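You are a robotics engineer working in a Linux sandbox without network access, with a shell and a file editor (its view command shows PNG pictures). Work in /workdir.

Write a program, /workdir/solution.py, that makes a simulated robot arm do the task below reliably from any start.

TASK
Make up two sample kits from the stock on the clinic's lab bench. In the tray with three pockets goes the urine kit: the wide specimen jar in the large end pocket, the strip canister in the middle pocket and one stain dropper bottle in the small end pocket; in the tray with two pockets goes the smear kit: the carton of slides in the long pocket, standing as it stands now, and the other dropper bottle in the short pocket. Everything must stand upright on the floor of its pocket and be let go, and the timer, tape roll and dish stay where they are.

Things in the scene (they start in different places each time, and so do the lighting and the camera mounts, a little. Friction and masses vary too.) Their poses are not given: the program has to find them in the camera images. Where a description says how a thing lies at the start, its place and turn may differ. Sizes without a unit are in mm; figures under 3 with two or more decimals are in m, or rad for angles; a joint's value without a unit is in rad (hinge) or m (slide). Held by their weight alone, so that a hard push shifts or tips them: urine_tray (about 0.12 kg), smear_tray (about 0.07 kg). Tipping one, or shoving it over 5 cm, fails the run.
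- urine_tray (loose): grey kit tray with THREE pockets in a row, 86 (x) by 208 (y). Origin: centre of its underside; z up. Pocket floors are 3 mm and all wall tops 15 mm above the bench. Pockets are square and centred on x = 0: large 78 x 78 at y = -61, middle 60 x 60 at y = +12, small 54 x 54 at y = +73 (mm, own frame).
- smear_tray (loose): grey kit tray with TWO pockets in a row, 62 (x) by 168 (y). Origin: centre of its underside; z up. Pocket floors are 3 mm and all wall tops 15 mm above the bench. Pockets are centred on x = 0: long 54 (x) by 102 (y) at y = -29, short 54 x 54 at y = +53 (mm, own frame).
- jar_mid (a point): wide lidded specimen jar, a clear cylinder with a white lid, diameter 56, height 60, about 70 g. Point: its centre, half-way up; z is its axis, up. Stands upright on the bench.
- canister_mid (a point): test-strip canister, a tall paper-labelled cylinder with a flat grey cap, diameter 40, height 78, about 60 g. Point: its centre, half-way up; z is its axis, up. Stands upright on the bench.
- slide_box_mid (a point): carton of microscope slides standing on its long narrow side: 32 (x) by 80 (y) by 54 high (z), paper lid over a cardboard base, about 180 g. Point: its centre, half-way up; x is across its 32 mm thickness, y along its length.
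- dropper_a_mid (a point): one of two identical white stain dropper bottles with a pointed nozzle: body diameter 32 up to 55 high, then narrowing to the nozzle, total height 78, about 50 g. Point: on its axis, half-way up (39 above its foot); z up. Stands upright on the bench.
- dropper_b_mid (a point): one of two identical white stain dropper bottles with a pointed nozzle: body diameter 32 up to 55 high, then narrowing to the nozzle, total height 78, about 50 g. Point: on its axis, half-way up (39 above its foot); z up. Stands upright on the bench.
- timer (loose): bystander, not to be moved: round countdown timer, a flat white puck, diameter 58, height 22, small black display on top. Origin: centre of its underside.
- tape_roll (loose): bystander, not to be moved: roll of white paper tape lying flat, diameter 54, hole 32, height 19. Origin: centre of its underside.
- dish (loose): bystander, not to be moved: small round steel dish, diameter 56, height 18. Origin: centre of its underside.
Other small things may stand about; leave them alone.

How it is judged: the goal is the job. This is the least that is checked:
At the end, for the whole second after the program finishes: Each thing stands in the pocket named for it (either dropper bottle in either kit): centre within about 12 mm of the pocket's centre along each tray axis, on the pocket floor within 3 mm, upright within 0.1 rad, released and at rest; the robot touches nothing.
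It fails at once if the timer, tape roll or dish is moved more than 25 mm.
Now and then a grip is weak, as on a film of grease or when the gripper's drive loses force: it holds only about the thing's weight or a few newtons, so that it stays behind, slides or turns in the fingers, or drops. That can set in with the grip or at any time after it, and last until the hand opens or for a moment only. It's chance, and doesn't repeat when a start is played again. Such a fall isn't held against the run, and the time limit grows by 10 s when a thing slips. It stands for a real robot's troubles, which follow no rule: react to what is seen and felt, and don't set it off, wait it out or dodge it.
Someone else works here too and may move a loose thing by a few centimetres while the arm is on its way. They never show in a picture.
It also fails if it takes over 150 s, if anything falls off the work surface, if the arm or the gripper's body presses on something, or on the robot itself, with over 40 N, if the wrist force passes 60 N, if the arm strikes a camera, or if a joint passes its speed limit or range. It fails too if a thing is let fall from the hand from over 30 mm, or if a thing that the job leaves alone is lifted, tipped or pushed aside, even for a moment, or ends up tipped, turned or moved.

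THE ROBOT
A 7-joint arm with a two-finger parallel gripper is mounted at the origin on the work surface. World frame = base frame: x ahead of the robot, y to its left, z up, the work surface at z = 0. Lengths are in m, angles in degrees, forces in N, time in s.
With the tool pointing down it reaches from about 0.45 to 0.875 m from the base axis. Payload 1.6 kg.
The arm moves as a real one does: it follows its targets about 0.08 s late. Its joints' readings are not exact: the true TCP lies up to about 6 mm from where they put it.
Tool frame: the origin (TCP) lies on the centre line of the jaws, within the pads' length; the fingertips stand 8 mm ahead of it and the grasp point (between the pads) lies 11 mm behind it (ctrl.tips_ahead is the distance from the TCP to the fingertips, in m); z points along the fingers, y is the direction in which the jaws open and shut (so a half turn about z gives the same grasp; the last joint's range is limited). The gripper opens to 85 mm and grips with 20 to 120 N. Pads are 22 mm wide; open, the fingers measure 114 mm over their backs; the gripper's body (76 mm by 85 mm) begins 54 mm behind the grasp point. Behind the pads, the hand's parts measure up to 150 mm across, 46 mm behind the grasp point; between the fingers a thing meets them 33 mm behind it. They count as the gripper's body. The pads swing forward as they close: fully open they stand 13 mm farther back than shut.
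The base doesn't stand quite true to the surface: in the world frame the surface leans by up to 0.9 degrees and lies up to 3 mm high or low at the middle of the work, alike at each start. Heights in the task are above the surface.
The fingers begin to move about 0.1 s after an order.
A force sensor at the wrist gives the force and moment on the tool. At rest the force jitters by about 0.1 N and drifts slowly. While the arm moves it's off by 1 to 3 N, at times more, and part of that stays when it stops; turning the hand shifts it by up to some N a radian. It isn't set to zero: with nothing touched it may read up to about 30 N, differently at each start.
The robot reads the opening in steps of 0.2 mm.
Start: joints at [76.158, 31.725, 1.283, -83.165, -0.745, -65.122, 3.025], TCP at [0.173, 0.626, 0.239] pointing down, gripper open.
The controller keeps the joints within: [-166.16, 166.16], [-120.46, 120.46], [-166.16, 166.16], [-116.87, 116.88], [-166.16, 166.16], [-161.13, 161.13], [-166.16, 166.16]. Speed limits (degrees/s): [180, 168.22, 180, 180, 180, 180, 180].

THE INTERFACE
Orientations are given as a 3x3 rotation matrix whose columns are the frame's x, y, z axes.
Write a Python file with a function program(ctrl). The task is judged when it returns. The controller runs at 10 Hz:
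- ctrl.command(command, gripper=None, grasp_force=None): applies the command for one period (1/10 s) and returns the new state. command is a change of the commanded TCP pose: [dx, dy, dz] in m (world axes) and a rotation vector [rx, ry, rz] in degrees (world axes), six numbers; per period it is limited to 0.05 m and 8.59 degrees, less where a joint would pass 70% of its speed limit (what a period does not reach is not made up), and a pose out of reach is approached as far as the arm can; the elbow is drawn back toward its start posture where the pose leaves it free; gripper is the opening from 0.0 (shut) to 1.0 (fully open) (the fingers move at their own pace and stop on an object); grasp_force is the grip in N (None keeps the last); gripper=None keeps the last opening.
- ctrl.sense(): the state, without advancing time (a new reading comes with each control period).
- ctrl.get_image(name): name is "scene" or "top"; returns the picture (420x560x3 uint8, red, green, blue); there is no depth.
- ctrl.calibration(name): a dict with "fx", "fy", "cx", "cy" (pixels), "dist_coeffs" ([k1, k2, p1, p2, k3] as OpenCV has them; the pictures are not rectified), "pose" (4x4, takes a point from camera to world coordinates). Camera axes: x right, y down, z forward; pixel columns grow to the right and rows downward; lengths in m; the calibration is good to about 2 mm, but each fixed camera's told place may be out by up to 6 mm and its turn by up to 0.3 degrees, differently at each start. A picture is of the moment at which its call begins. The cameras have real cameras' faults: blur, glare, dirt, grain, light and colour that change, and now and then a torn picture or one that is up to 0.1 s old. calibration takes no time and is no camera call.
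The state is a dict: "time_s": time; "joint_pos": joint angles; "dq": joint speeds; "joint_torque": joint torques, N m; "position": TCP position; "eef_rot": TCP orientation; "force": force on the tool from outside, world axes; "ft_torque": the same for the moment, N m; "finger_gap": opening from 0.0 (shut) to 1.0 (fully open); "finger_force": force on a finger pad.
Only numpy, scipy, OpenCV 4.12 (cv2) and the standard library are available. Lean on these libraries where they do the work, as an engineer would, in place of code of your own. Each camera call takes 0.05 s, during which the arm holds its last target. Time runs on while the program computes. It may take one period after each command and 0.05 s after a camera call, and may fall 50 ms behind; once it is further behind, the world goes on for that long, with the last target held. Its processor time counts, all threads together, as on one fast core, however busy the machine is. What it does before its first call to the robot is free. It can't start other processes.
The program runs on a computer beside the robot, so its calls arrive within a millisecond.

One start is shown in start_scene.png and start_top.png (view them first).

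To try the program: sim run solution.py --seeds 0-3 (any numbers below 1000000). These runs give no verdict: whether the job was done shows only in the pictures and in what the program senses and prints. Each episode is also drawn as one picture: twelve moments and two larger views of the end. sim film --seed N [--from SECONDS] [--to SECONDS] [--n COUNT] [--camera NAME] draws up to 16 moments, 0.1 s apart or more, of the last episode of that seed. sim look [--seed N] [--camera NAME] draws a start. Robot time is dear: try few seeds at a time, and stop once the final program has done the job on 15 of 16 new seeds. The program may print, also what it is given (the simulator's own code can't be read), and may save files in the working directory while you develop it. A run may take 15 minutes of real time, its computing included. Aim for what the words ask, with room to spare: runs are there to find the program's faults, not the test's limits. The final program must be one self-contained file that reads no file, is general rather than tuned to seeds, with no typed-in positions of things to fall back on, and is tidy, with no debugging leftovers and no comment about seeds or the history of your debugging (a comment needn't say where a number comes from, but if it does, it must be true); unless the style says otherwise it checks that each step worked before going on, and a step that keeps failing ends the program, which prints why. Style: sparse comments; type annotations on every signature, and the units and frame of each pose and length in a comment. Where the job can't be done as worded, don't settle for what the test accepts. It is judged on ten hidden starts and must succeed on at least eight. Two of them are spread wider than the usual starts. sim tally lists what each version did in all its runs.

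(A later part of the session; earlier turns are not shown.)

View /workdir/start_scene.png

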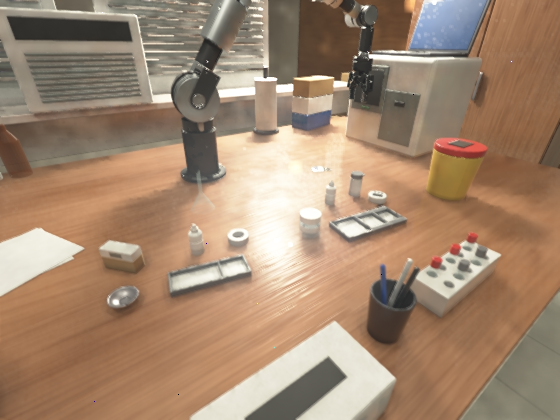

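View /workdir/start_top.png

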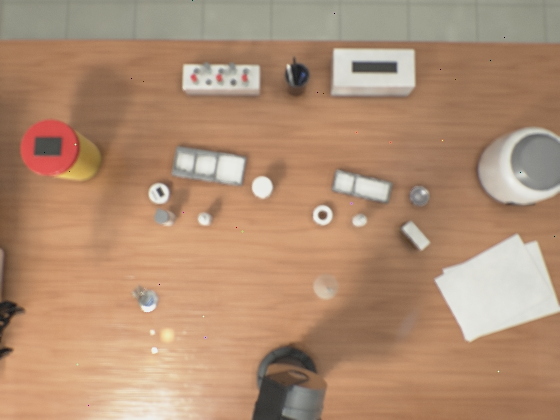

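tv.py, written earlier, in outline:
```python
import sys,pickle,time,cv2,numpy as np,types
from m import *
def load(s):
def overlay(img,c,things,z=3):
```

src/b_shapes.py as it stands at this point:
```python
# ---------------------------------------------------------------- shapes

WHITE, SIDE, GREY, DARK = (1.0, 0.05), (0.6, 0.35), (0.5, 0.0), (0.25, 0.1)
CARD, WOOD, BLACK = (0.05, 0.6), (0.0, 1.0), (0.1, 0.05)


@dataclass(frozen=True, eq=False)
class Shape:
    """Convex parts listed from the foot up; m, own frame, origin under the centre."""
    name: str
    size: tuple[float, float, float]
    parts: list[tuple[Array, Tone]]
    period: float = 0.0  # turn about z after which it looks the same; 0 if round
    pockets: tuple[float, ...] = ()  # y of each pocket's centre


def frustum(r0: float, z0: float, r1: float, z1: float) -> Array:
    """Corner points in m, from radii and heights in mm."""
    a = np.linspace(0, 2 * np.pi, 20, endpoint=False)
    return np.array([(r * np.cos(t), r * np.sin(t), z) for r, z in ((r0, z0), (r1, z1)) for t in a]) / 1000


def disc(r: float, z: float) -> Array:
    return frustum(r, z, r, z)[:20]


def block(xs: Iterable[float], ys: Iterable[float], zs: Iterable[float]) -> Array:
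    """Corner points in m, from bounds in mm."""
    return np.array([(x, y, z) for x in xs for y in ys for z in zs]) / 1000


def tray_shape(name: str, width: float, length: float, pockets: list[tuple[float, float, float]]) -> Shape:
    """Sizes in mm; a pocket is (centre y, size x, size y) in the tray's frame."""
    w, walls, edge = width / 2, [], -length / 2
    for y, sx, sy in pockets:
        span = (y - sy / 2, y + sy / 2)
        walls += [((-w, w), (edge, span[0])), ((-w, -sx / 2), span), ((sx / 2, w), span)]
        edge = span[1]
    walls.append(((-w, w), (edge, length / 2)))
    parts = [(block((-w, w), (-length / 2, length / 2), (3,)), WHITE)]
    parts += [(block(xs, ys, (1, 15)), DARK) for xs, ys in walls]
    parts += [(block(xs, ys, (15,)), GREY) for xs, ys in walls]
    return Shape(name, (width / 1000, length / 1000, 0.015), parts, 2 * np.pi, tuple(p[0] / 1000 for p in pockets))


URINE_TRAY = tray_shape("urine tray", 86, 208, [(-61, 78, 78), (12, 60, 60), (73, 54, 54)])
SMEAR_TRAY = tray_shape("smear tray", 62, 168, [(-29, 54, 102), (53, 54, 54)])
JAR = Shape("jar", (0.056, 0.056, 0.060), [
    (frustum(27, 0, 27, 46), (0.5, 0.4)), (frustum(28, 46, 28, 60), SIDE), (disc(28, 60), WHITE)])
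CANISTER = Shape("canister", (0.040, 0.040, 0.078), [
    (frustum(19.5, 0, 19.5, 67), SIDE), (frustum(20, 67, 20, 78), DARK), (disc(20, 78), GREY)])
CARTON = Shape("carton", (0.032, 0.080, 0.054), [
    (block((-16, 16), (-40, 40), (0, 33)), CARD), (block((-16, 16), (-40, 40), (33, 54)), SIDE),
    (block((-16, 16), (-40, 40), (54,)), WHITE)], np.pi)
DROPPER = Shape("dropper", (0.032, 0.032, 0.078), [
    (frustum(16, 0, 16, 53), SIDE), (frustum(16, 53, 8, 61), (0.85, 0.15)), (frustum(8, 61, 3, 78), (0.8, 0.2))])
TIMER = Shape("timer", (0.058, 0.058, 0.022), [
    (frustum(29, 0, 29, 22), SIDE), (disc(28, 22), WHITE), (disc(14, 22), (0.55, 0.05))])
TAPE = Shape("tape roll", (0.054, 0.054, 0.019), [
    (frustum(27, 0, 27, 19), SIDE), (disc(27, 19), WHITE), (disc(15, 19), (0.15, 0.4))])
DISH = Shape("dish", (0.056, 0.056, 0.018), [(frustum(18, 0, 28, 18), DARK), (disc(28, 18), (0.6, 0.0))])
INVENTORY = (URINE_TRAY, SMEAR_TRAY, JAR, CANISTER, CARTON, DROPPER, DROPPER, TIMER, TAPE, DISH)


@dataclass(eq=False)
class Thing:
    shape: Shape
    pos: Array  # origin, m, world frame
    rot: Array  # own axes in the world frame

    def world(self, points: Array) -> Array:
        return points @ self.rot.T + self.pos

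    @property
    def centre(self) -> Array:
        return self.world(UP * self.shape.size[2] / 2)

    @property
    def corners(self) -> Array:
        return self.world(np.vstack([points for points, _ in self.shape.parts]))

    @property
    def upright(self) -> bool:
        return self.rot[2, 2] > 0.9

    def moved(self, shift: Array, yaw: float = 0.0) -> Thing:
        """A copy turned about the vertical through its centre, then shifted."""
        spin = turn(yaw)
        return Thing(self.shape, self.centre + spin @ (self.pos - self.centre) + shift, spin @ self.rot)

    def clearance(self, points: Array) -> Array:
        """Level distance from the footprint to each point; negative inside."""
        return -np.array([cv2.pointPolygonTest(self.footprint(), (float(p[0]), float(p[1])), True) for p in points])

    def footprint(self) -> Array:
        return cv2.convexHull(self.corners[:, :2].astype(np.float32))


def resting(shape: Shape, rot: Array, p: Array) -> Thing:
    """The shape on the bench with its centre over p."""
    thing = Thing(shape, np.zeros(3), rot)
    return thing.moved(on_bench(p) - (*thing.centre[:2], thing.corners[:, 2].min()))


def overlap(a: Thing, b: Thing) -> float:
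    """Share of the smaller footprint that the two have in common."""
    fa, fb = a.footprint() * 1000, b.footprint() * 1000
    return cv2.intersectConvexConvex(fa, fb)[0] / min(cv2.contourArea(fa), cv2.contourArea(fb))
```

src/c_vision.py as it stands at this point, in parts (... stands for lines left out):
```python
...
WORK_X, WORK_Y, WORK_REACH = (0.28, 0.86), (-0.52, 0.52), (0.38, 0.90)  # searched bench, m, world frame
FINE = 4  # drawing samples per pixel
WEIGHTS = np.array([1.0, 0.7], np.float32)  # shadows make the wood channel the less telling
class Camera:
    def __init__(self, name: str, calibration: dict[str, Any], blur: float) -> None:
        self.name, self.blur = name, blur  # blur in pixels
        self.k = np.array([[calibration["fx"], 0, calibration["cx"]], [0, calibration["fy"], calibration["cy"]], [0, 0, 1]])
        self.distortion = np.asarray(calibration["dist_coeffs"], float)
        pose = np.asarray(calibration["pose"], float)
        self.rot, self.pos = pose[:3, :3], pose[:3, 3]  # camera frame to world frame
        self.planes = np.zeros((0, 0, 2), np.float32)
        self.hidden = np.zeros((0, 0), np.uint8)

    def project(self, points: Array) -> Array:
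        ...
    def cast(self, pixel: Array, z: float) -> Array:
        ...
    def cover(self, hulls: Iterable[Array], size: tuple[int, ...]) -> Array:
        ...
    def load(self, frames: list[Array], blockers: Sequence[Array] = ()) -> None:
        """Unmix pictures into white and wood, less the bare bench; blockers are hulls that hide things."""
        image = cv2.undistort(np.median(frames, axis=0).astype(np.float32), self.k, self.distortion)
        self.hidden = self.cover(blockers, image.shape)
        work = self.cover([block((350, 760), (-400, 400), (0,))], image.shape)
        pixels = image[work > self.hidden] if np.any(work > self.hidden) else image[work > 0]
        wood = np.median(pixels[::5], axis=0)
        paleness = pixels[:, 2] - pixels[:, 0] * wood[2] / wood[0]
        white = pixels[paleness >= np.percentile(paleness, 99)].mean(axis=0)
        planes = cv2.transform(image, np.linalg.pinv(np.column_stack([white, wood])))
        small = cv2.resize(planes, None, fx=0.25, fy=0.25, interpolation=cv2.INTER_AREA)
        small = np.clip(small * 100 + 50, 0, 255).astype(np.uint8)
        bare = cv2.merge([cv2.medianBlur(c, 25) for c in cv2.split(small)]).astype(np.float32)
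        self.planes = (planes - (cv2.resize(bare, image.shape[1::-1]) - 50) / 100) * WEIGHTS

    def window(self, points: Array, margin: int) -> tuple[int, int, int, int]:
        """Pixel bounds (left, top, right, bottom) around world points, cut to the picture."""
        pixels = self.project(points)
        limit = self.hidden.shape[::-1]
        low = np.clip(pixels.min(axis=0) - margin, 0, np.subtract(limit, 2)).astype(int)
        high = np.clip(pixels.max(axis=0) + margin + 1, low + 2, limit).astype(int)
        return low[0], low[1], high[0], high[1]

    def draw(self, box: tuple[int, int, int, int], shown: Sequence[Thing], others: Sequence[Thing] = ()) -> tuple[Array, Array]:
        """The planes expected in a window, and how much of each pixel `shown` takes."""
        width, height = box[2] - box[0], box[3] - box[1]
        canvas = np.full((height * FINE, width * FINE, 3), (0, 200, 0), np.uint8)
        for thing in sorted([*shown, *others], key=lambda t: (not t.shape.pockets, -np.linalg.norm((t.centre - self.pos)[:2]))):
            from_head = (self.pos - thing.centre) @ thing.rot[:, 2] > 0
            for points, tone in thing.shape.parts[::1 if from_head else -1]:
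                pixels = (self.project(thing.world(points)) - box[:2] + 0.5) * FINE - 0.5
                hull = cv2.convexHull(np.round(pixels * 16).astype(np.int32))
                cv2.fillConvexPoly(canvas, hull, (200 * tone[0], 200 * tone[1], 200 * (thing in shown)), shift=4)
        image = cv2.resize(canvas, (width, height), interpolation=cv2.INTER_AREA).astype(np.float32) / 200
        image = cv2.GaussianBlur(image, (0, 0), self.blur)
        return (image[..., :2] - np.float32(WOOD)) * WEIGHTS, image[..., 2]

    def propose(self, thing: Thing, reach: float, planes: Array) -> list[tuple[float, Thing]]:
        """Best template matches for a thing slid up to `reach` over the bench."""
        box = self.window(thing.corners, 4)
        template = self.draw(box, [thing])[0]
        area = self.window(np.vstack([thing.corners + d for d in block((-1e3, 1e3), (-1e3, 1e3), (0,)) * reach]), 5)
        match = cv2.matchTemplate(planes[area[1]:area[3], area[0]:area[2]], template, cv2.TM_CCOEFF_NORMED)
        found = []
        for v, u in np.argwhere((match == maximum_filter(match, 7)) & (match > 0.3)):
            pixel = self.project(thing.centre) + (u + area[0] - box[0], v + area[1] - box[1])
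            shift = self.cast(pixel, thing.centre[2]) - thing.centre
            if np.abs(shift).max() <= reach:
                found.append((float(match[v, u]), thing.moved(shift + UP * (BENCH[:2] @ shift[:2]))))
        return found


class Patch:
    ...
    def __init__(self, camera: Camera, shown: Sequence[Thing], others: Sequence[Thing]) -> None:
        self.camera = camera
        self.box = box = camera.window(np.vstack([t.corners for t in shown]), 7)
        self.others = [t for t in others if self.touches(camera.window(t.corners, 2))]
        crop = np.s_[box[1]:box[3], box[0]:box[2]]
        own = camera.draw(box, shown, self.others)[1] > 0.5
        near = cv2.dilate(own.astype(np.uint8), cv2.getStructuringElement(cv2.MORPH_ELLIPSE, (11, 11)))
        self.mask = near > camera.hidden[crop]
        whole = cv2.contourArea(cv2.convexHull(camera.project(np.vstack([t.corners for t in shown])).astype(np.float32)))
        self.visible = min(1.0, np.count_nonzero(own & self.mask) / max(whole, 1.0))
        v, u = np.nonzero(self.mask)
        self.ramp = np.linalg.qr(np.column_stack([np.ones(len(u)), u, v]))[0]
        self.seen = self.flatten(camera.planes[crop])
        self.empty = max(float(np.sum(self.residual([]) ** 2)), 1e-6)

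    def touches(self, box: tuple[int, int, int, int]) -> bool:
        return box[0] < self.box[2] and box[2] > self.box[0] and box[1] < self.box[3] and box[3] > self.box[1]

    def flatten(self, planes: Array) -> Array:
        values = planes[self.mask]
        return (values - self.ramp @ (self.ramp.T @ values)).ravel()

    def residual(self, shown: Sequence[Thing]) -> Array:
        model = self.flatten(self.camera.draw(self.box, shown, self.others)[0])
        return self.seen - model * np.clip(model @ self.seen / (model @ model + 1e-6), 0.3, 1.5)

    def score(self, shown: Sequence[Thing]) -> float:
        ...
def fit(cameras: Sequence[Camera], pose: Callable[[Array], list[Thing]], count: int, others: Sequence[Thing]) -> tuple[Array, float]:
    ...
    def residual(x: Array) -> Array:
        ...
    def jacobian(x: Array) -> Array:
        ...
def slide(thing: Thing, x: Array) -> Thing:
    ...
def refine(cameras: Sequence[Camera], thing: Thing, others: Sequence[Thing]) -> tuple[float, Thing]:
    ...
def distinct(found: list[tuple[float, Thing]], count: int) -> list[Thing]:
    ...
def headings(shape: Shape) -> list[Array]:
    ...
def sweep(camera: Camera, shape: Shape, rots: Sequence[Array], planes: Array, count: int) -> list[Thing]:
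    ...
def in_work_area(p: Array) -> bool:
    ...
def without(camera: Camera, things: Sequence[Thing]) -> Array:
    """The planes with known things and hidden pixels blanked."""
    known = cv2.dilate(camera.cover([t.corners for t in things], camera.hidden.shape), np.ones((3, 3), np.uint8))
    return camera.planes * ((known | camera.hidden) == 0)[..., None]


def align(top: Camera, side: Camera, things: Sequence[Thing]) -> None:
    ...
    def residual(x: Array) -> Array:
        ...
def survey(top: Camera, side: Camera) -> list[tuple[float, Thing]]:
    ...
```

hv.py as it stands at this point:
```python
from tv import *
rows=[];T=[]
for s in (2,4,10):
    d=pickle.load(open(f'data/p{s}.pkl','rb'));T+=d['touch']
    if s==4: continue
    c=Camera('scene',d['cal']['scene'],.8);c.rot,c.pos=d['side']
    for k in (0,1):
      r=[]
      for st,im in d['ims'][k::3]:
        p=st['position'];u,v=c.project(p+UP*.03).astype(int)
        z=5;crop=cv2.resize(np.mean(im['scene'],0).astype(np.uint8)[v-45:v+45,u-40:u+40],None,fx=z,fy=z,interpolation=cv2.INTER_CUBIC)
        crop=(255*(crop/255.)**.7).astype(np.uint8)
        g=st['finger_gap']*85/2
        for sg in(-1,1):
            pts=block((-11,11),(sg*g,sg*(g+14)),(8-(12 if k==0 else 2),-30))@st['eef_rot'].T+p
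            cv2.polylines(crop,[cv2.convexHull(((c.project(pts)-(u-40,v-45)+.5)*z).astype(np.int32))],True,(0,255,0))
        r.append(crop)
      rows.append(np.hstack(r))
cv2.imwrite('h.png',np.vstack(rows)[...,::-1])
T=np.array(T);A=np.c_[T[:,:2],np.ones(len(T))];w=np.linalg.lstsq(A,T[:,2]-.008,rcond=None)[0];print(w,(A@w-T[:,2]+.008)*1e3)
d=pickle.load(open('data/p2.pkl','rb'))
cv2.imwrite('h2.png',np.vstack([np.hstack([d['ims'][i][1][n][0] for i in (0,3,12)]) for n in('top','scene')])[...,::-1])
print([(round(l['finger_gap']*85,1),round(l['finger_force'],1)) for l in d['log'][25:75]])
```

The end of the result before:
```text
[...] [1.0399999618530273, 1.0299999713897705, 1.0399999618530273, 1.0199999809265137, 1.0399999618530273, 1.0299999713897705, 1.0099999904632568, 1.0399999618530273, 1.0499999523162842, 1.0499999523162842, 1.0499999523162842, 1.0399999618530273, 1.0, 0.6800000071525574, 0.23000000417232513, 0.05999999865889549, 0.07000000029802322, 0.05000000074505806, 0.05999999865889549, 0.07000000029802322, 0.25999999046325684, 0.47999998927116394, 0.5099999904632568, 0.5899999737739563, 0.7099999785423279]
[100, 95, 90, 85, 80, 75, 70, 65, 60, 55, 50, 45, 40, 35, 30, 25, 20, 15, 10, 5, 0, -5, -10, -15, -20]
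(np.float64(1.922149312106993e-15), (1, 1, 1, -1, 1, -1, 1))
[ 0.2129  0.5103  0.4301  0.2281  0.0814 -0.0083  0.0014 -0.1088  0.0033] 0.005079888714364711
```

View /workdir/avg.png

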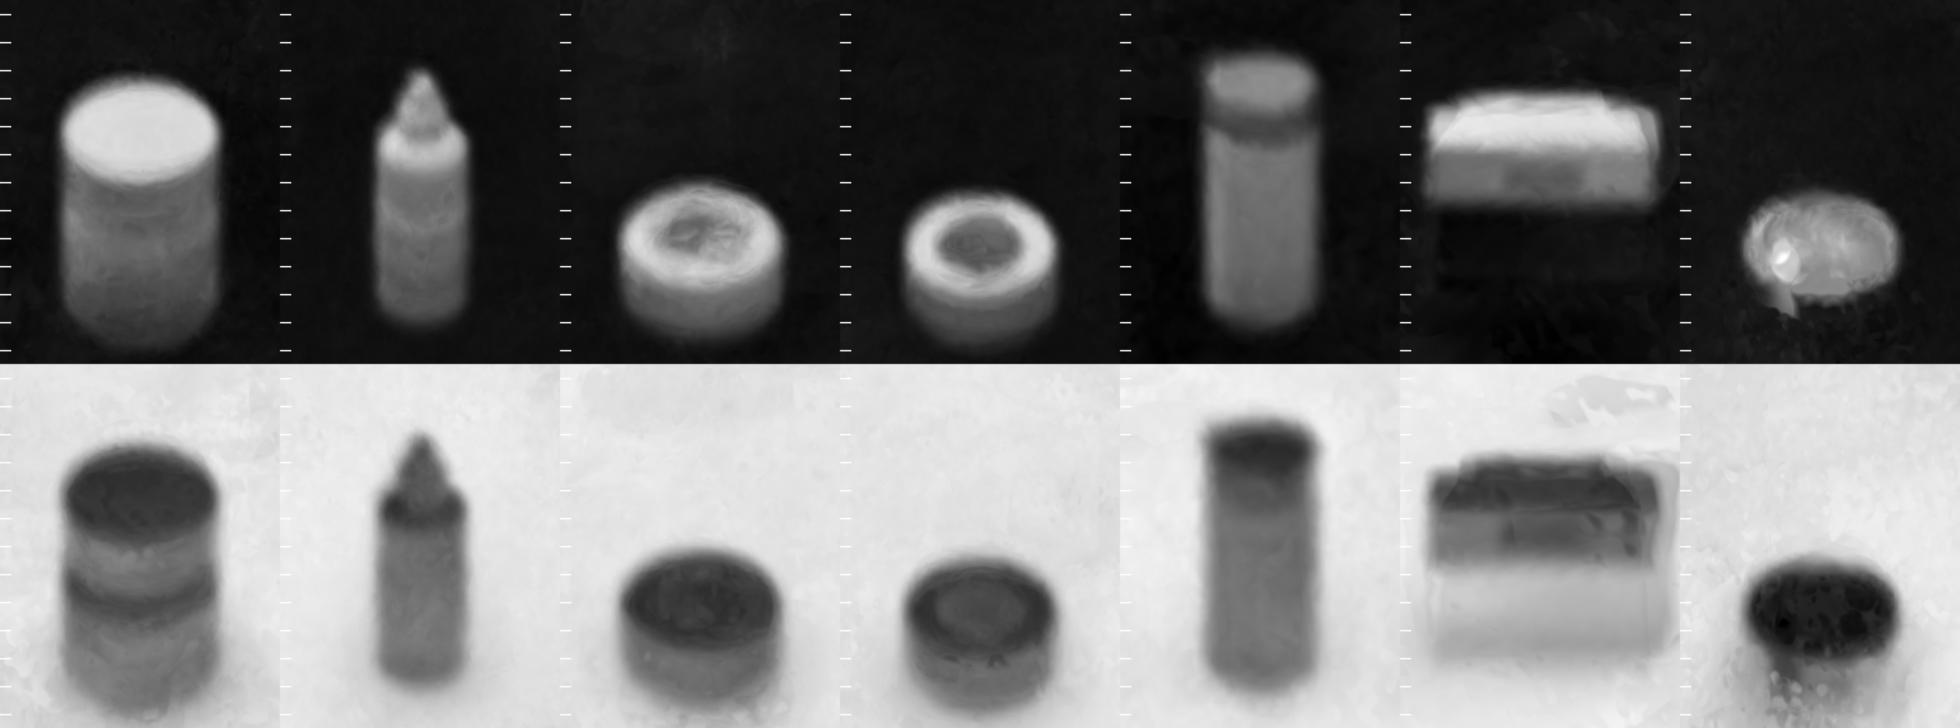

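```bash
cd /workdir; export OMP_NUM_THREADS=1 OPENBLAS_NUM_THREADS=1
python3 - <<'E'
import re
p='src/b_shapes.py';s=open(p).read()
s=s.replace('''WHITE, SIDE, GREY, DARK = (1.0, 0.05), (0.6, 0.35), (0.5, 0.0), (0.25, 0.1)
CARD, WOOD, BLACK = (0.05, 0.6), (0.0, 1.0), (0.1, 0.05)''','''WHITE, SIDE, GREY, DARK = (0.92, 0.12), (0.4, 0.42), (0.5, 0.08), (0.22, 0.2)
CARD, BLACK = (0.0, 0.72), (0.15, 0.08)''')
s=s.replace('(0.5, 0.4)), (frustum(28','(0.3, 0.42)), (frustum(28').replace('33)), CARD','31)), CARD').replace('(33, 54)','(31, 54)')
s=s.replace('(frustum(16, 0, 16, 53), SIDE), (frustum(16, 53, 8, 61), (0.85, 0.15)), (frustum(8, 61, 3, 78), (0.8, 0.2))','(frustum(16, 0, 16, 52), SIDE), (frustum(15.5, 52, 11, 57), (0.8, 0.2)), (frustum(10, 58, 2.5, 78), (0.6, 0.3))')
s=s.replace('(0.15, 0.4))])','(0.2, 0.35))])').replace('(disc(14, 22), (0.55, 0.05))','(disc(14, 22), GREY)').replace("(frustum(18, 0, 28, 18), DARK), (disc(28, 18), (0.6, 0.0))","(frustum(18, 0, 28, 18), (0.05, 0.4)), (disc(28, 18), (0.6, 0.0))")
s+='''def hand_parts(tcp: Array, rot: Array, gap: float) -> list[Thing]:
    """The gripper's two linked fingers and its body at a TCP pose; linkage in mm, tool frame (y, z)."""
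    pad, base, crank = gap * 500, np.array([13.2, -93.7]), np.array([30.6, -99.7])
    knuckle = np.array([pad + 7.6, base[1] + pad_swing(gap) * 1000])
    angle = np.arctan2(*(knuckle - base)[::-1]) - np.arctan2(44, 37)
    elbow, heel = crank + turn(angle)[:2, :2] @ (31.5, -3.8), knuckle + (18, -6.5)

    def link(a: Array, b: Array, half_width: float) -> Array:
        rim = disc(5.5, 0)[::4, :2] * 1000
        return np.array([(x, *(end + r)) for x in (-half_width, half_width) for end in (a, b) for r in rim]) / 1000

    finger = [block((-11, 11), (pad, pad + 12), (knuckle[1], knuckle[1] + 44.5)), link(base, knuckle, 18),
              link(crank, elbow, 10), link(elbow, heel, 13), link(knuckle, heel, 11)]
    body = [np.vstack([block((-19, 19), (-40, 40), (-110, -96)), block((-19, 19), (-18, 18), (-78,))]),
            frustum(38, -125, 34, -108)]
    groups = [(finger, pad), ([p * (1, -1, 1) for p in finger], -pad), (body, 0.0)]
    return [Thing(Shape("hand", (0.0, 0.0, 0.0), [(p - (0, y / 1000, 0), BLACK) for p in parts]), tcp + rot[:, 1] * y / 1000, rot)
            for parts, y in groups]


def pad_swing(gap: float) -> float:
    """Length of a finger's swinging link along the tool's z axis, m."""
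    return float(np.sqrt(0.0575 ** 2 - (gap / 2 - 0.0056) ** 2))


'''
open(p,'w').write(s)
p='src/c_vision.py';s=open(p).read()
s=s.replace('''        self.planes = np.zeros((0, 0, 2), np.float32)
''','''        self.planes = self.bare = np.zeros((0, 0, 2), np.float32)
''')
s=s.replace('"""Unmix pictures into white and wood, less the bare bench;','"""Unmix pictures into planes of white and wood;')
s=s.replace('''        self.planes = (planes - (cv2.resize(bare, image.shape[1::-1]) - 50) / 100) * WEIGHTS
''','''        self.planes, self.bare = planes * WEIGHTS, (cv2.resize(bare, image.shape[1::-1]) - 50) / 100 * WEIGHTS
''')
s=s.replace('''-> tuple[Array, Array]:
        """The planes expected in a window, and how much of each pixel `shown` takes."""''','''-> Array:
        """Four planes for a window: white, wood, the share that things cover, the share that `shown` covers."""''')
s=s.replace("np.full((height * FINE, width * FINE, 3), (0, 200, 0), np.uint8)","np.zeros((height * FINE, width * FINE, 4), np.uint8)")
s=s.replace("(200 * tone[0], 200 * tone[1], 200 * (thing in shown))","(*(200.0 * WEIGHTS * tone), 200, 200 * (thing in shown))")
s=s.replace('''        image = cv2.GaussianBlur(image, (0, 0), self.blur)
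        return (image[..., :2] - np.float32(WOOD)) * WEIGHTS, image[..., 2]
''','''        return cv2.GaussianBlur(image, (0, 0), self.blur)
''')
s=s.replace('''        template = self.draw(box, [thing])[0]
''','''        drawing = self.draw(box, [thing])
        template = drawing[..., :2] - drawing[..., 2:3] * self.bare[box[1]:box[3], box[0]:box[2]]
''')
s=s.replace('''        own = camera.draw(box, shown, self.others)[1] > 0.5
''','''        drawing = camera.draw(box, shown, self.others)
        own = drawing[..., 3] > 0.5
''')
s=s.replace('''        self.seen = self.flatten(camera.planes[crop])
''','''        self.seen = self.flatten(camera.planes[crop][self.mask])
        free = self.mask & (drawing[..., 2] < 0.05)
        self.bench = np.median(camera.planes[crop][free] if free.sum() > 20 else camera.bare[crop].reshape(-1, 2), axis=0)
''')
s=s.replace('''    def flatten(self, planes: Array) -> Array:
        values = planes[self.mask]
''','''    def flatten(self, values: Array) -> Array:
''')
s=s.replace('''        model = self.flatten(self.camera.draw(self.box, shown, self.others)[0])
        return self.seen - model * np.clip(model @ self.seen / (model @ model + 1e-6), 0.3, 1.5)
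''','''        """What is left of the picture once the drawing is taken off, with its contrast and lighting fitted."""
        drawing = self.camera.draw(self.box, shown, self.others)[self.mask]
        tones, cover = self.flatten(drawing[:, :2]), self.flatten(drawing[:, 2:3] * self.bench)
        model = tones - cover
        left = self.seen - model * np.clip(model @ self.seen / (model @ model + 1e-6), 0.3, 1.5)
        tones -= model * (model @ tones) / (model @ model + 1e-6)
        return left - tones * np.clip(tones @ left / (tones @ tones + 1e-6), -0.4, 0.4)
''')
s=s.replace("return camera.planes * ((known","return (camera.planes - camera.bare) * ((known")
open(p,'w').write(s)
E
python3 tv.py 0 24
cat > hv.py <<'E'
from tv import *
SH={s.name:s for s in INVENTORY}
rows=[]
for s in (2,4,10):
    d=pickle.load(open(f'data/p{s}.pkl','rb'))
    th=[Thing(SH[n],p,R) for n,p,R in d['th']]
    c=Camera('scene',d['cal']['scene'],.8);c.rot,c.pos=d['side']
    for k in (0,1,2):
      r=[];o=''
      for st,im in d['ims'][k::3]:
        p=st['position'];R=st['eef_rot'];u,v=c.project(p+UP*.03).astype(int)
        t0=time.process_time()
        c.load(im['scene'],[frustum(55,-400,50,-122)@R.T+p])
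        H=hand_parts(p,R,st['finger_gap']*.085)
        pose=lambda x:[h.moved(np.append(x,0)/1e3) for h in H]
        x,sc=fit([c],pose,2,th);o+=f'{x.round(1)} {sc:.2f} {time.process_time()-t0:.2f}s|'
        z=5;crop=cv2.resize(np.mean(im['scene'],0).astype(np.uint8)[v-45:v+45,u-40:u+40],None,fx=z,fy=z,interpolation=cv2.INTER_CUBIC)
        for h in pose(x):
          for pts,_ in h.shape.parts:
            cv2.polylines(crop,[cv2.convexHull(((c.project(h.world(pts))-(u-40,v-45)+.5)*z).astype(np.int32))],True,(0,255,0))
        r.append(crop)
      print(s,o)
      if k<2 and s!=4: rows.append(np.hstack(r))
cv2.imwrite('h.png',np.vstack(rows)[...,::-1])
E
python3 hv.py
```

View /workdir/h.png

```text
0 3.0s n=10 uri 97/93 0.4| sme 98/93 0.2| jar 98/90 1.0| can 96/83 1.4| car 92/91 0.1| dro 92/92 2.8| dro 93/90 1.9| tim 95/91 0.5| tap 95/93 0.9| dis 93/71 1.6| 
1 3.2s n=10 uri 96/91 0.7| sme 97/92 0.4| jar 95/90 2.4| can 94/50 3.5| car 96/84 2.6| dro 94/52 0.7| dro 96/70 0.7| tim 95/92 0.5| tap 96/93 2.3| dis 94/86 0.8| 
2 2.8s n=10 uri 97/95 0.6| sme 97/91 0.8| jar 95/95 2.7| can 91/93 1.4| car 97/91 1.0| dro 94/96 2.0| dro 94/89 2.4| tim 94/96 2.2| tap 92/91 2.5| dis 93/88 0.9| 
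3 2.9s n=10 uri 97/94 0.2| sme 98/95 1.0| jar 99/69 1.9| can 97/95 2.1| car 99/93 3.5| dro 95/94 2.4| dro 97/84 5.2| tim 95/87 1.0| tap 93/93 1.1| dis 94/92 0.6| 
4 2.7s n=10 uri 98/87 0.1| sme 99/92 0.6| jar 99/89 2.5| can 97/95 1.8| car 99/95 1.3| dro 97/91 1.2| dro 98/96 2.3| tim 95/95 0.2| tap 94/95 1.1| dis 98/79 0.7| 
5 2.8s n=10 uri 98/80 0.4| sme 97/89 0.4| jar 93/83 2.6| can 94/57 7.3| car 98/88 0.8| dro 93/69 0.5| dro 96/90 3.2| tim 92/88 2.8| tap 92/72 1.2| dis 95/84 1.5| 
6 3.0s n=10 uri 96/93 0.1| sme 98/93 0.2| jar 96/91 0.6| can 94/84 2.5| car 96/68 7.4| dro 95/85 3.9| dro 96/84 3.5| tim 94/93 1.3| tap 92/94 1.7| dis 92/89 0.8| 
7 3.1s n=10 uri 97/91 0.2| sme 98/95 0.2| jar 94/94 2.2| can 93/77 2.7| car 99/91 1.6| dro 95/64 1.3| dro 97/94 1.5| tim 94/95 0.3| tap 94/94 0.5| dis 94/91 1.3| 
8 3.2s n=10 uri 95/93 0.2| sme 96/90 0.3| jar 97/94 1.0| can 94/92 3.9| car 99/91 0.5| dro 96/92 2.4| dro 95/65 4.3| tim 95/92 2.0| tap 94/74 0.8| dis 94/57 2.7| 
9 3.2s n=10 uri 95/93 0.3| sme 96/94 0.9| jar 97/89 2.7| can 93/93 1.3| car 96/86 3.7| dro 92/90 2.9| dro 89/92 1.6| tim 93/92 0.1| tap 93/87 3.1| dis 93/81 1.5| 
10 2.7s n=10 uri 98/95 0.1| sme 99/95 0.8| jar 98/93 0.8| can 96/83 0.4| car 98/94 0.9| dro 95/82 1.1| dro 95/67 6.3| tim 95/95 1.2| tap 95/95 1.4| dis 93/85 1.8| 
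11 3.0s n=10 uri 94/95 0.5| sme 96/94 1.0| jar 87/92 2.5| can 96/83 1.5| car 96/91 0.7| dro 96/96 1.2| dro 89/95 2.0| tim 94/92 1.2| tap 56/94 0.9| dis 90/80 0.7| 
12 3.2s n=10 uri 98/90 0.5| sme 98/90 0.1| jar 97/93 1.2| can 96/67 3.6| car 98/96 0.8| dro 95/68 1.5| dro 95/39 0.7| tim 95/92 1.7| tap 94/47 2.2| dis 94/91 0.2| 
13 3.2s n=9 uri 94/88 0.5| sme 96/93 0.0| jar 97/87 2.9| can 91/95 4.0| car 89/70 0.2| dro 93/93 1.5| dro 92/48 5.0| tap 94/94 0.9| dis 91/94 0.0| 
14 2.9s n=10 uri 97/85 0.1| sme 97/88 0.3| jar 97/91 2.3| can 94/80 5.6| car 98/75 1.9| dro 95/87 2.8| dro 95/10 13.3| tim 95/76 0.3| tap 94/88 2.1| dis 95/87 1.5| 
15 3.2s n=10 uri 98/92 0.8| sme 99/92 0.1| jar 97/93 1.0| can 96/87 2.0| car 97/90 0.3| dro 97/92 2.3| dro 97/90 2.1| tim 96/91 2.8| tap 94/90 1.6| dis 95/86 1.4| 
16 3.4s n=10 uri 97/90 0.1| sme 98/93 1.0| jar 98/88 0.8| can 96/76 4.2| car 97/91 1.2| dro 95/89 1.9| dro 97/91 1.8| tim 94/91 1.2| tap 94/94 2.3| dis 92/91 1.1| 
17 3.5s n=10 uri 98/95 0.2| sme 99/94 0.4| jar 98/92 0.4| can 97/96 2.4| car 98/97 1.0| dro 98/93 4.3| dro 96/53 6.7| tim 94/89 0.1| tap 94/93 0.5| dis 95/76 0.4| 
18 3.3s n=10 uri 97/84 0.1| sme 99/91 0.9| jar 97/95 1.4| can 92/84 0.9| car 98/94 1.4| dro 98/92 1.7| dro 94/91 5.5| tim 95/83 1.3| tap 96/85 0.9| dis 97/52 3.0| 
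19 3.2s n=10 uri 99/95 0.4| sme 99/96 0.6| jar 98/94 0.7| can 96/94 5.0| car 98/94 0.2| dro 98/91 2.2| dro 94/90 4.2| tim 96/90 0.7| tap 96/92 1.1| dis 98/86 3.6| 
20 3.3s n=10 uri 97/96 0.4| sme 98/96 0.5| jar 92/92 0.6| can 97/96 2.3| car 98/91 2.6| dro 97/96 3.2| dro 96/96 3.2| tim 94/89 1.9| tap 95/95 2.0| dis 96/62 0.8| 
21 3.2s n=10 uri 99/85 0.4| sme 99/83 0.7| jar 98/89 0.0| can 95/68 4.4| car 96/83 1.1| dro 97/84 1.9| dro 96/87 4.1| tim 96/77 3.9| tap 94/86 1.9| dis 92/80 1.8| 
22 3.1s n=10 uri 97/94 0.0| sme 98/94 0.3| jar 98/92 0.7| can 93/87 2.5| car 97/89 0.5| dro 92/82 2.7| dro 96/84 4.1| tim 92/89 1.1| tap 95/94 1.1| dis 92/82 1.4| 
23 3.4s n=10 uri 97/83 0.4| sme 98/88 0.6| jar 96/92 1.4| can 95/87 1.6| car 98/95 0.3| dro 96/87 1.5| dro 96/60 0.4| tim 91/86 1.9| tap 93/88 0.7| dis 96/89 1.8| 
2 [7.5 2.9] 0.64 0.05s|[ 9.5 -3.1] 0.76 0.06s|[6.8 3.2] 0.62 0.06s|[3.5 4.8] 0.39 0.08s|[12.3  3.6] 0.71 0.06s|
2 [7.9 1.5] 0.63 0.04s|[ 9.2 -3.6] 0.79 0.06s|[5.6 4.1] 0.67 0.06s|[1.8 4.1] 0.47 0.07s|[10.8  3.5] 0.67 0.06s|
2 [7.9 0.3] 0.46 0.04s|[ 8.6 -3.7] 0.81 0.05s|[6.3 2.4] 0.61 0.06s|[5.7 2.6] 0.42 0.07s|[12.6  3.7] 0.76 0.06s|
4 [ 1.2 -3. ] 0.71 0.04s|[-0.3 -9. ] 0.78 0.05s|[-2.6  2. ] 0.64 0.05s|[-5.7  4.8] 0.48 0.08s|[2.1 5.3] 0.32 0.05s|
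4 [-2.3  1.3] 0.72 0.04s|[-0.2 -8.6] 0.82 0.04s|[-5.1  5.2] 0.74 0.06s|[-7.2  3.8] 0.50 0.07s|[0.7 5.3] 0.38 0.05s|
4 [-1.4 -0. ] 0.72 0.03s|[-1.4 -7.6] 0.85 0.04s|[-5.2  3.7] 0.72 0.06s|[-4.5  4.9] 0.54 0.07s|[-0.8  5.4] 0.43 0.04s|
10 [ 2.5 -0.4] 0.75 0.04s|[ 2.5 -6.1] 0.77 0.04s|[-0.8  3. ] 0.72 0.05s|[-2.5  4.9] 0.60 0.07s|[4.3 3.9] 0.64 0.05s|
10 [1.4 1.5] 0.76 0.04s|[ 2.5 -5.3] 0.80 0.05s|[0.6 2. ] 0.78 0.04s|[-3.4  4.1] 0.58 0.06s|[3. 4.] 0.69 0.05s|
10 [1.3 0.6] 0.77 0.04s|[ 2.3 -6.3] 0.85 0.05s|[-1.   4.4] 0.82 0.04s|[-1.2  3. ] 0.56 0.05s|[4.1 4. ] 0.73 0.05s|
```

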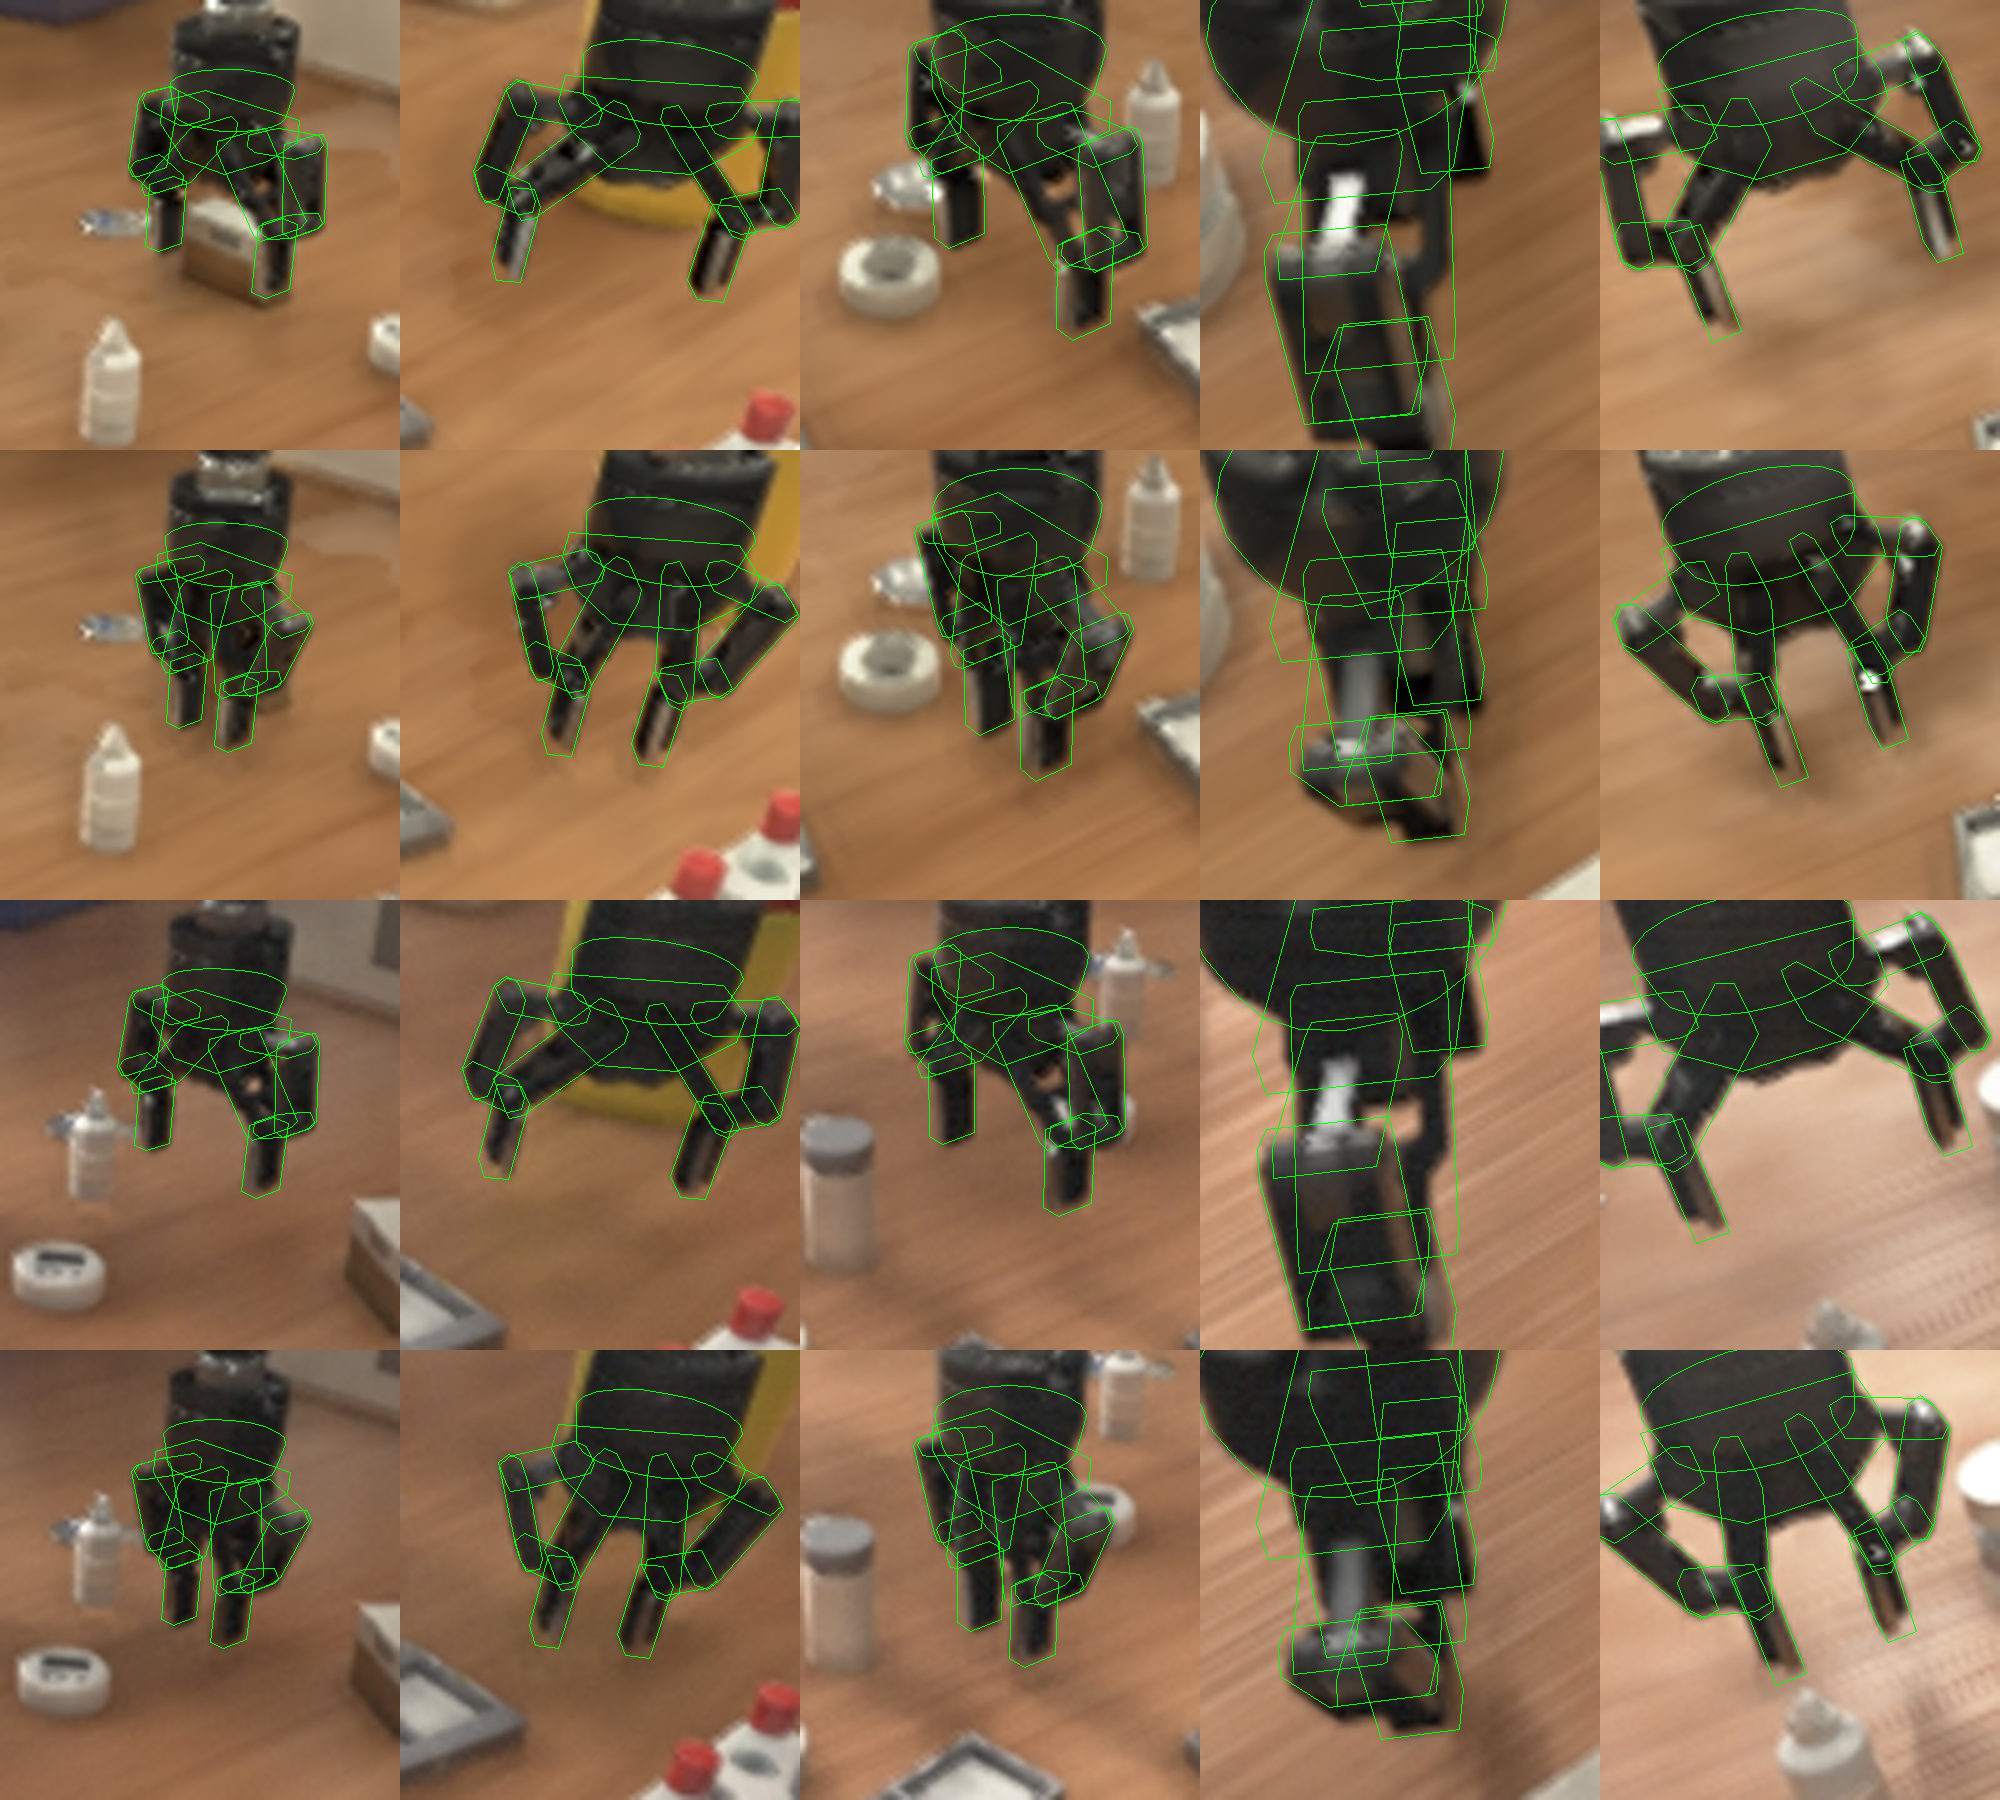

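```bash
cd /workdir; export OMP_NUM_THREADS=1 OPENBLAS_NUM_THREADS=1
cat > kin.py <<'E'
from tv import *
D=pickle.load(open('data/p2.pkl','rb'));L=D['log'][::4]+pickle.load(open('data/p10.pkl','rb'))['log'][::4]
sg=(1,1,1,-1,1,-1,1)
def fk(q,o):
    R=np.eye(3);p=np.zeros(3)
    for i in range(7):
        p=p+R@o[i];R=R@Rotation.from_euler('zy'[i%2],q[i]*sg[i],degrees=True).as_matrix()
    return p+R@o[7],R
x0=np.zeros((8,3));x0[1,2]=.3;x0[3,2]=.45;x0[5,2]=.43;x0[7,2]=.3
r=least_squares(lambda x:np.concatenate([fk(l['joint_pos'],x.reshape(8,3))[0]-l['position'] for l in L]+[(x-x0.ravel())*.001]),x0.ravel());print(r.x.reshape(8,3).round(4),np.abs(r.fun).max())
print(fk(L[0]['joint_pos'],r.x.reshape(8,3))[1].T@L[0]['eef_rot'])
j=[p for n,p,_ in D['th'] if n=='jar'][0]
for l in D['log']:
    if 27.5<l['time_s']<29.2: print(round(l['time_s'],1),(l['position']-j).round(3),np.linalg.norm(l['position']-j-UP*.03).round(3))
A={}
for s in range(24):
    for n,p,R in pickle.load(open(f'data/r{s}.pkl','rb'))[0]: A.setdefault(n,[]).append((*p[:2],np.hypot(*p[:2]),np.degrees(np.arctan2(p[1],p[0]))))
for n,v in A.items():print(n,np.min(v,0).round(2),np.max(v,0).round(2))
E
python3 kin.py
```

```text
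[[-0.000e+00  0.000e+00 -9.500e-03]
 [ 0.000e+00  4.130e-02  2.905e-01]
 [ 0.000e+00  4.130e-02  3.080e-02]
 [-0.000e+00 -3.220e-02  4.808e-01]
 [ 0.000e+00 -3.220e-02 -6.400e-03]
 [-0.000e+00 -2.290e-02  4.236e-01]
 [ 0.000e+00 -2.290e-02  3.000e-04]
 [ 0.000e+00  0.000e+00  3.003e-01]] 4.133989495644078e-05
[[-9.99999984e-01 -1.76768017e-04 -8.44758128e-17]
 [ 1.76768017e-04 -9.99999984e-01  5.20505619e-18]
 [-1.17011654e-16  1.54041412e-17  1.00000000e+00]]
27.5 [-0.033  0.352  0.127] 0.367
27.6 [-0.033  0.352  0.126] 0.366
27.7 [-0.03   0.347  0.127] 0.362
27.8 [-0.022  0.336  0.127] 0.35
27.9 [-0.013  0.317  0.128] 0.332
28.0 [-0.001  0.294  0.127] 0.31
28.1 [0.013 0.268 0.127] 0.286
28.2 [0.028 0.24  0.127] 0.26
28.3 [0.044 0.21  0.127] 0.235
28.4 [0.059 0.179 0.127] 0.212
28.5 [0.074 0.15  0.127] 0.193
28.6 [0.089 0.123 0.127] 0.18
28.7 [0.101 0.098 0.126] 0.171
28.8 [0.112 0.078 0.126] 0.166
28.9 [0.12  0.062 0.125] 0.165
29.0 [0.124 0.053 0.124] 0.165
29.1 [0.126 0.051 0.125] 0.166
smear tray [  0.52  -0.27   0.52 -24.27] [ 0.68  0.27  0.72 23.01]
urine tray [  0.56  -0.22   0.56 -18.78] [ 0.71  0.25  0.72 21.22]
jar [  0.36  -0.37   0.43 -43.21] [ 0.64  0.35  0.72 36.73]
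tape roll [  0.35  -0.34   0.4  -40.63] [ 0.57  0.4   0.68 41.74]
timer [  0.37  -0.38   0.41 -40.8 ] [ 0.55  0.4   0.67 38.06]
dropper [  0.31  -0.46   0.42 -47.4 ] [ 0.61  0.47  0.71 47.91]
canister [  0.37  -0.42   0.43 -39.  ] [ 0.59  0.39  0.66 42.58]
carton [  0.32  -0.39   0.42 -34.76] [ 0.65  0.43  0.71 50.59]
dish [  0.37  -0.4    0.41 -37.21] [ 0.58  0.33  0.68 40.96]
```

```bash
cd /workdir; export OMP_NUM_THREADS=1 OPENBLAS_NUM_THREADS=1
cat > t2.py <<'E'
from tv import *
for s in range(24):
    for n,p,R in pickle.load(open(f'data/r{s}.pkl','rb'))[0]:
        if np.hypot(*p[:2])<.47 and n in('jar','canister','carton','dropper'):print(s,n,p.round(3),np.hypot(*p[:2]).round(3))
d,(top,side)=load(13)
print(top.cast(np.array([278,256]),.025))
for g in sweep(top,TIMER,headings(TIMER),without(top,[]),7):print(g.pos.round(3),refine([top],g,[])[0])
E
python3 t2.py
cat > probe2.py <<'E'
import numpy as np
from scipy.spatial.transform import Rotation as Ro
def program(ctrl):
    s=ctrl.sense();P=s['position'].copy()
    def go(p,n):
        nonlocal P
        t=np.linspace(0,1,n+1)
        for a in np.diff(t*t*(3-2*t)): s=ctrl.command(list((p-P)*a)+[0,0,0])
        for _ in range(3): s=ctrl.command([0]*6)
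        P=p;print(np.hypot(*p[:2]).round(3),(s['position']-p).round(4),s['eef_rot'][:,2].round(3),s['joint_pos'].round(0))
    u=np.array([np.cos(1.0),np.sin(1.0),0])
    go(u*.52+[0,0,.14],12);go(u*.5+[0,0,.045],8)
    for r in(.48,.46,.45,.44,.43,.42,.41,.40):go(u*r+[0,0,.045],3)
    go(u*.5+[0,0,.045],8)
E
sim run probe2.py --seeds 2
```

```text
0 carton [0.467 0.047 0.006] 0.47
1 dropper [0.372 0.245 0.007] 0.446
2 dropper [ 0.399 -0.183  0.005] 0.438
3 canister [0.453 0.074 0.006] 0.459
3 jar [ 0.361 -0.255  0.005] 0.442
4 carton [0.404 0.183 0.007] 0.443
5 dropper [ 0.409 -0.168  0.005] 0.442
6 jar [0.441 0.152 0.006] 0.467
6 carton [0.318 0.294 0.007] 0.433
8 carton [0.359 0.229 0.007] 0.425
8 dropper [ 0.456 -0.027  0.005] 0.457
8 jar [0.422 0.075 0.006] 0.428
9 jar [ 0.464 -0.019  0.005] 0.464
10 jar [ 0.394 -0.237  0.005] 0.46
10 canister [ 0.434 -0.002  0.005] 0.434
10 dropper [0.309 0.328 0.008] 0.451
11 carton [0.358 0.248 0.007] 0.435
12 dropper [0.45  0.056 0.006] 0.454
13 jar [0.412 0.18  0.006] 0.45
13 carton [ 0.423 -0.063  0.005] 0.427
14 dropper [0.356 0.292 0.007] 0.461
15 carton [0.395 0.157 0.006] 0.425
15 dropper [ 0.426 -0.125  0.005] 0.444
16 dropper [ 0.424 -0.107  0.005] 0.438
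17 jar [0.469 0.03  0.005] 0.47
19 carton [ 0.435 -0.044  0.005] 0.437
20 dropper [0.42  0.059 0.006] 0.424
23 carton [ 0.451 -0.052  0.005] 0.454
[0.35243786 0.02796501 0.025     ]
[0.412 0.184 0.006] 0.9249023460154551
[ 0.385 -0.268  0.004] 0.9069127542939848
[ 0.563 -0.382  0.003] 0.8156843844454948
[0.552 0.374 0.007] 0.7351557736113232
[0.617 0.29  0.006] 0.5759608618137955
[0.347 0.361 0.008] 0.4786823250708986
[0.59  0.185 0.006] 0.5887277321486
seed 2: stopped at 2.28 s: the force at the wrist passed 60 N (2.28 s)
  peaks (forces smoothed over 0.04 s; joint_speed as a share of its limit): {'wrist_N': 62.16, 'joint_speed': 0.18}
  printed:
    0.52 [0.0004 0.0006 0.0009] [ 0.     0.001 -1.   ] [  63.   27.   -4. -108.    2.  -45.  -16.]
seed 2 drawn, picture: /workdir/pics/film_31_2.png
1 run
```

View /workdir/pics/film_31_2.png

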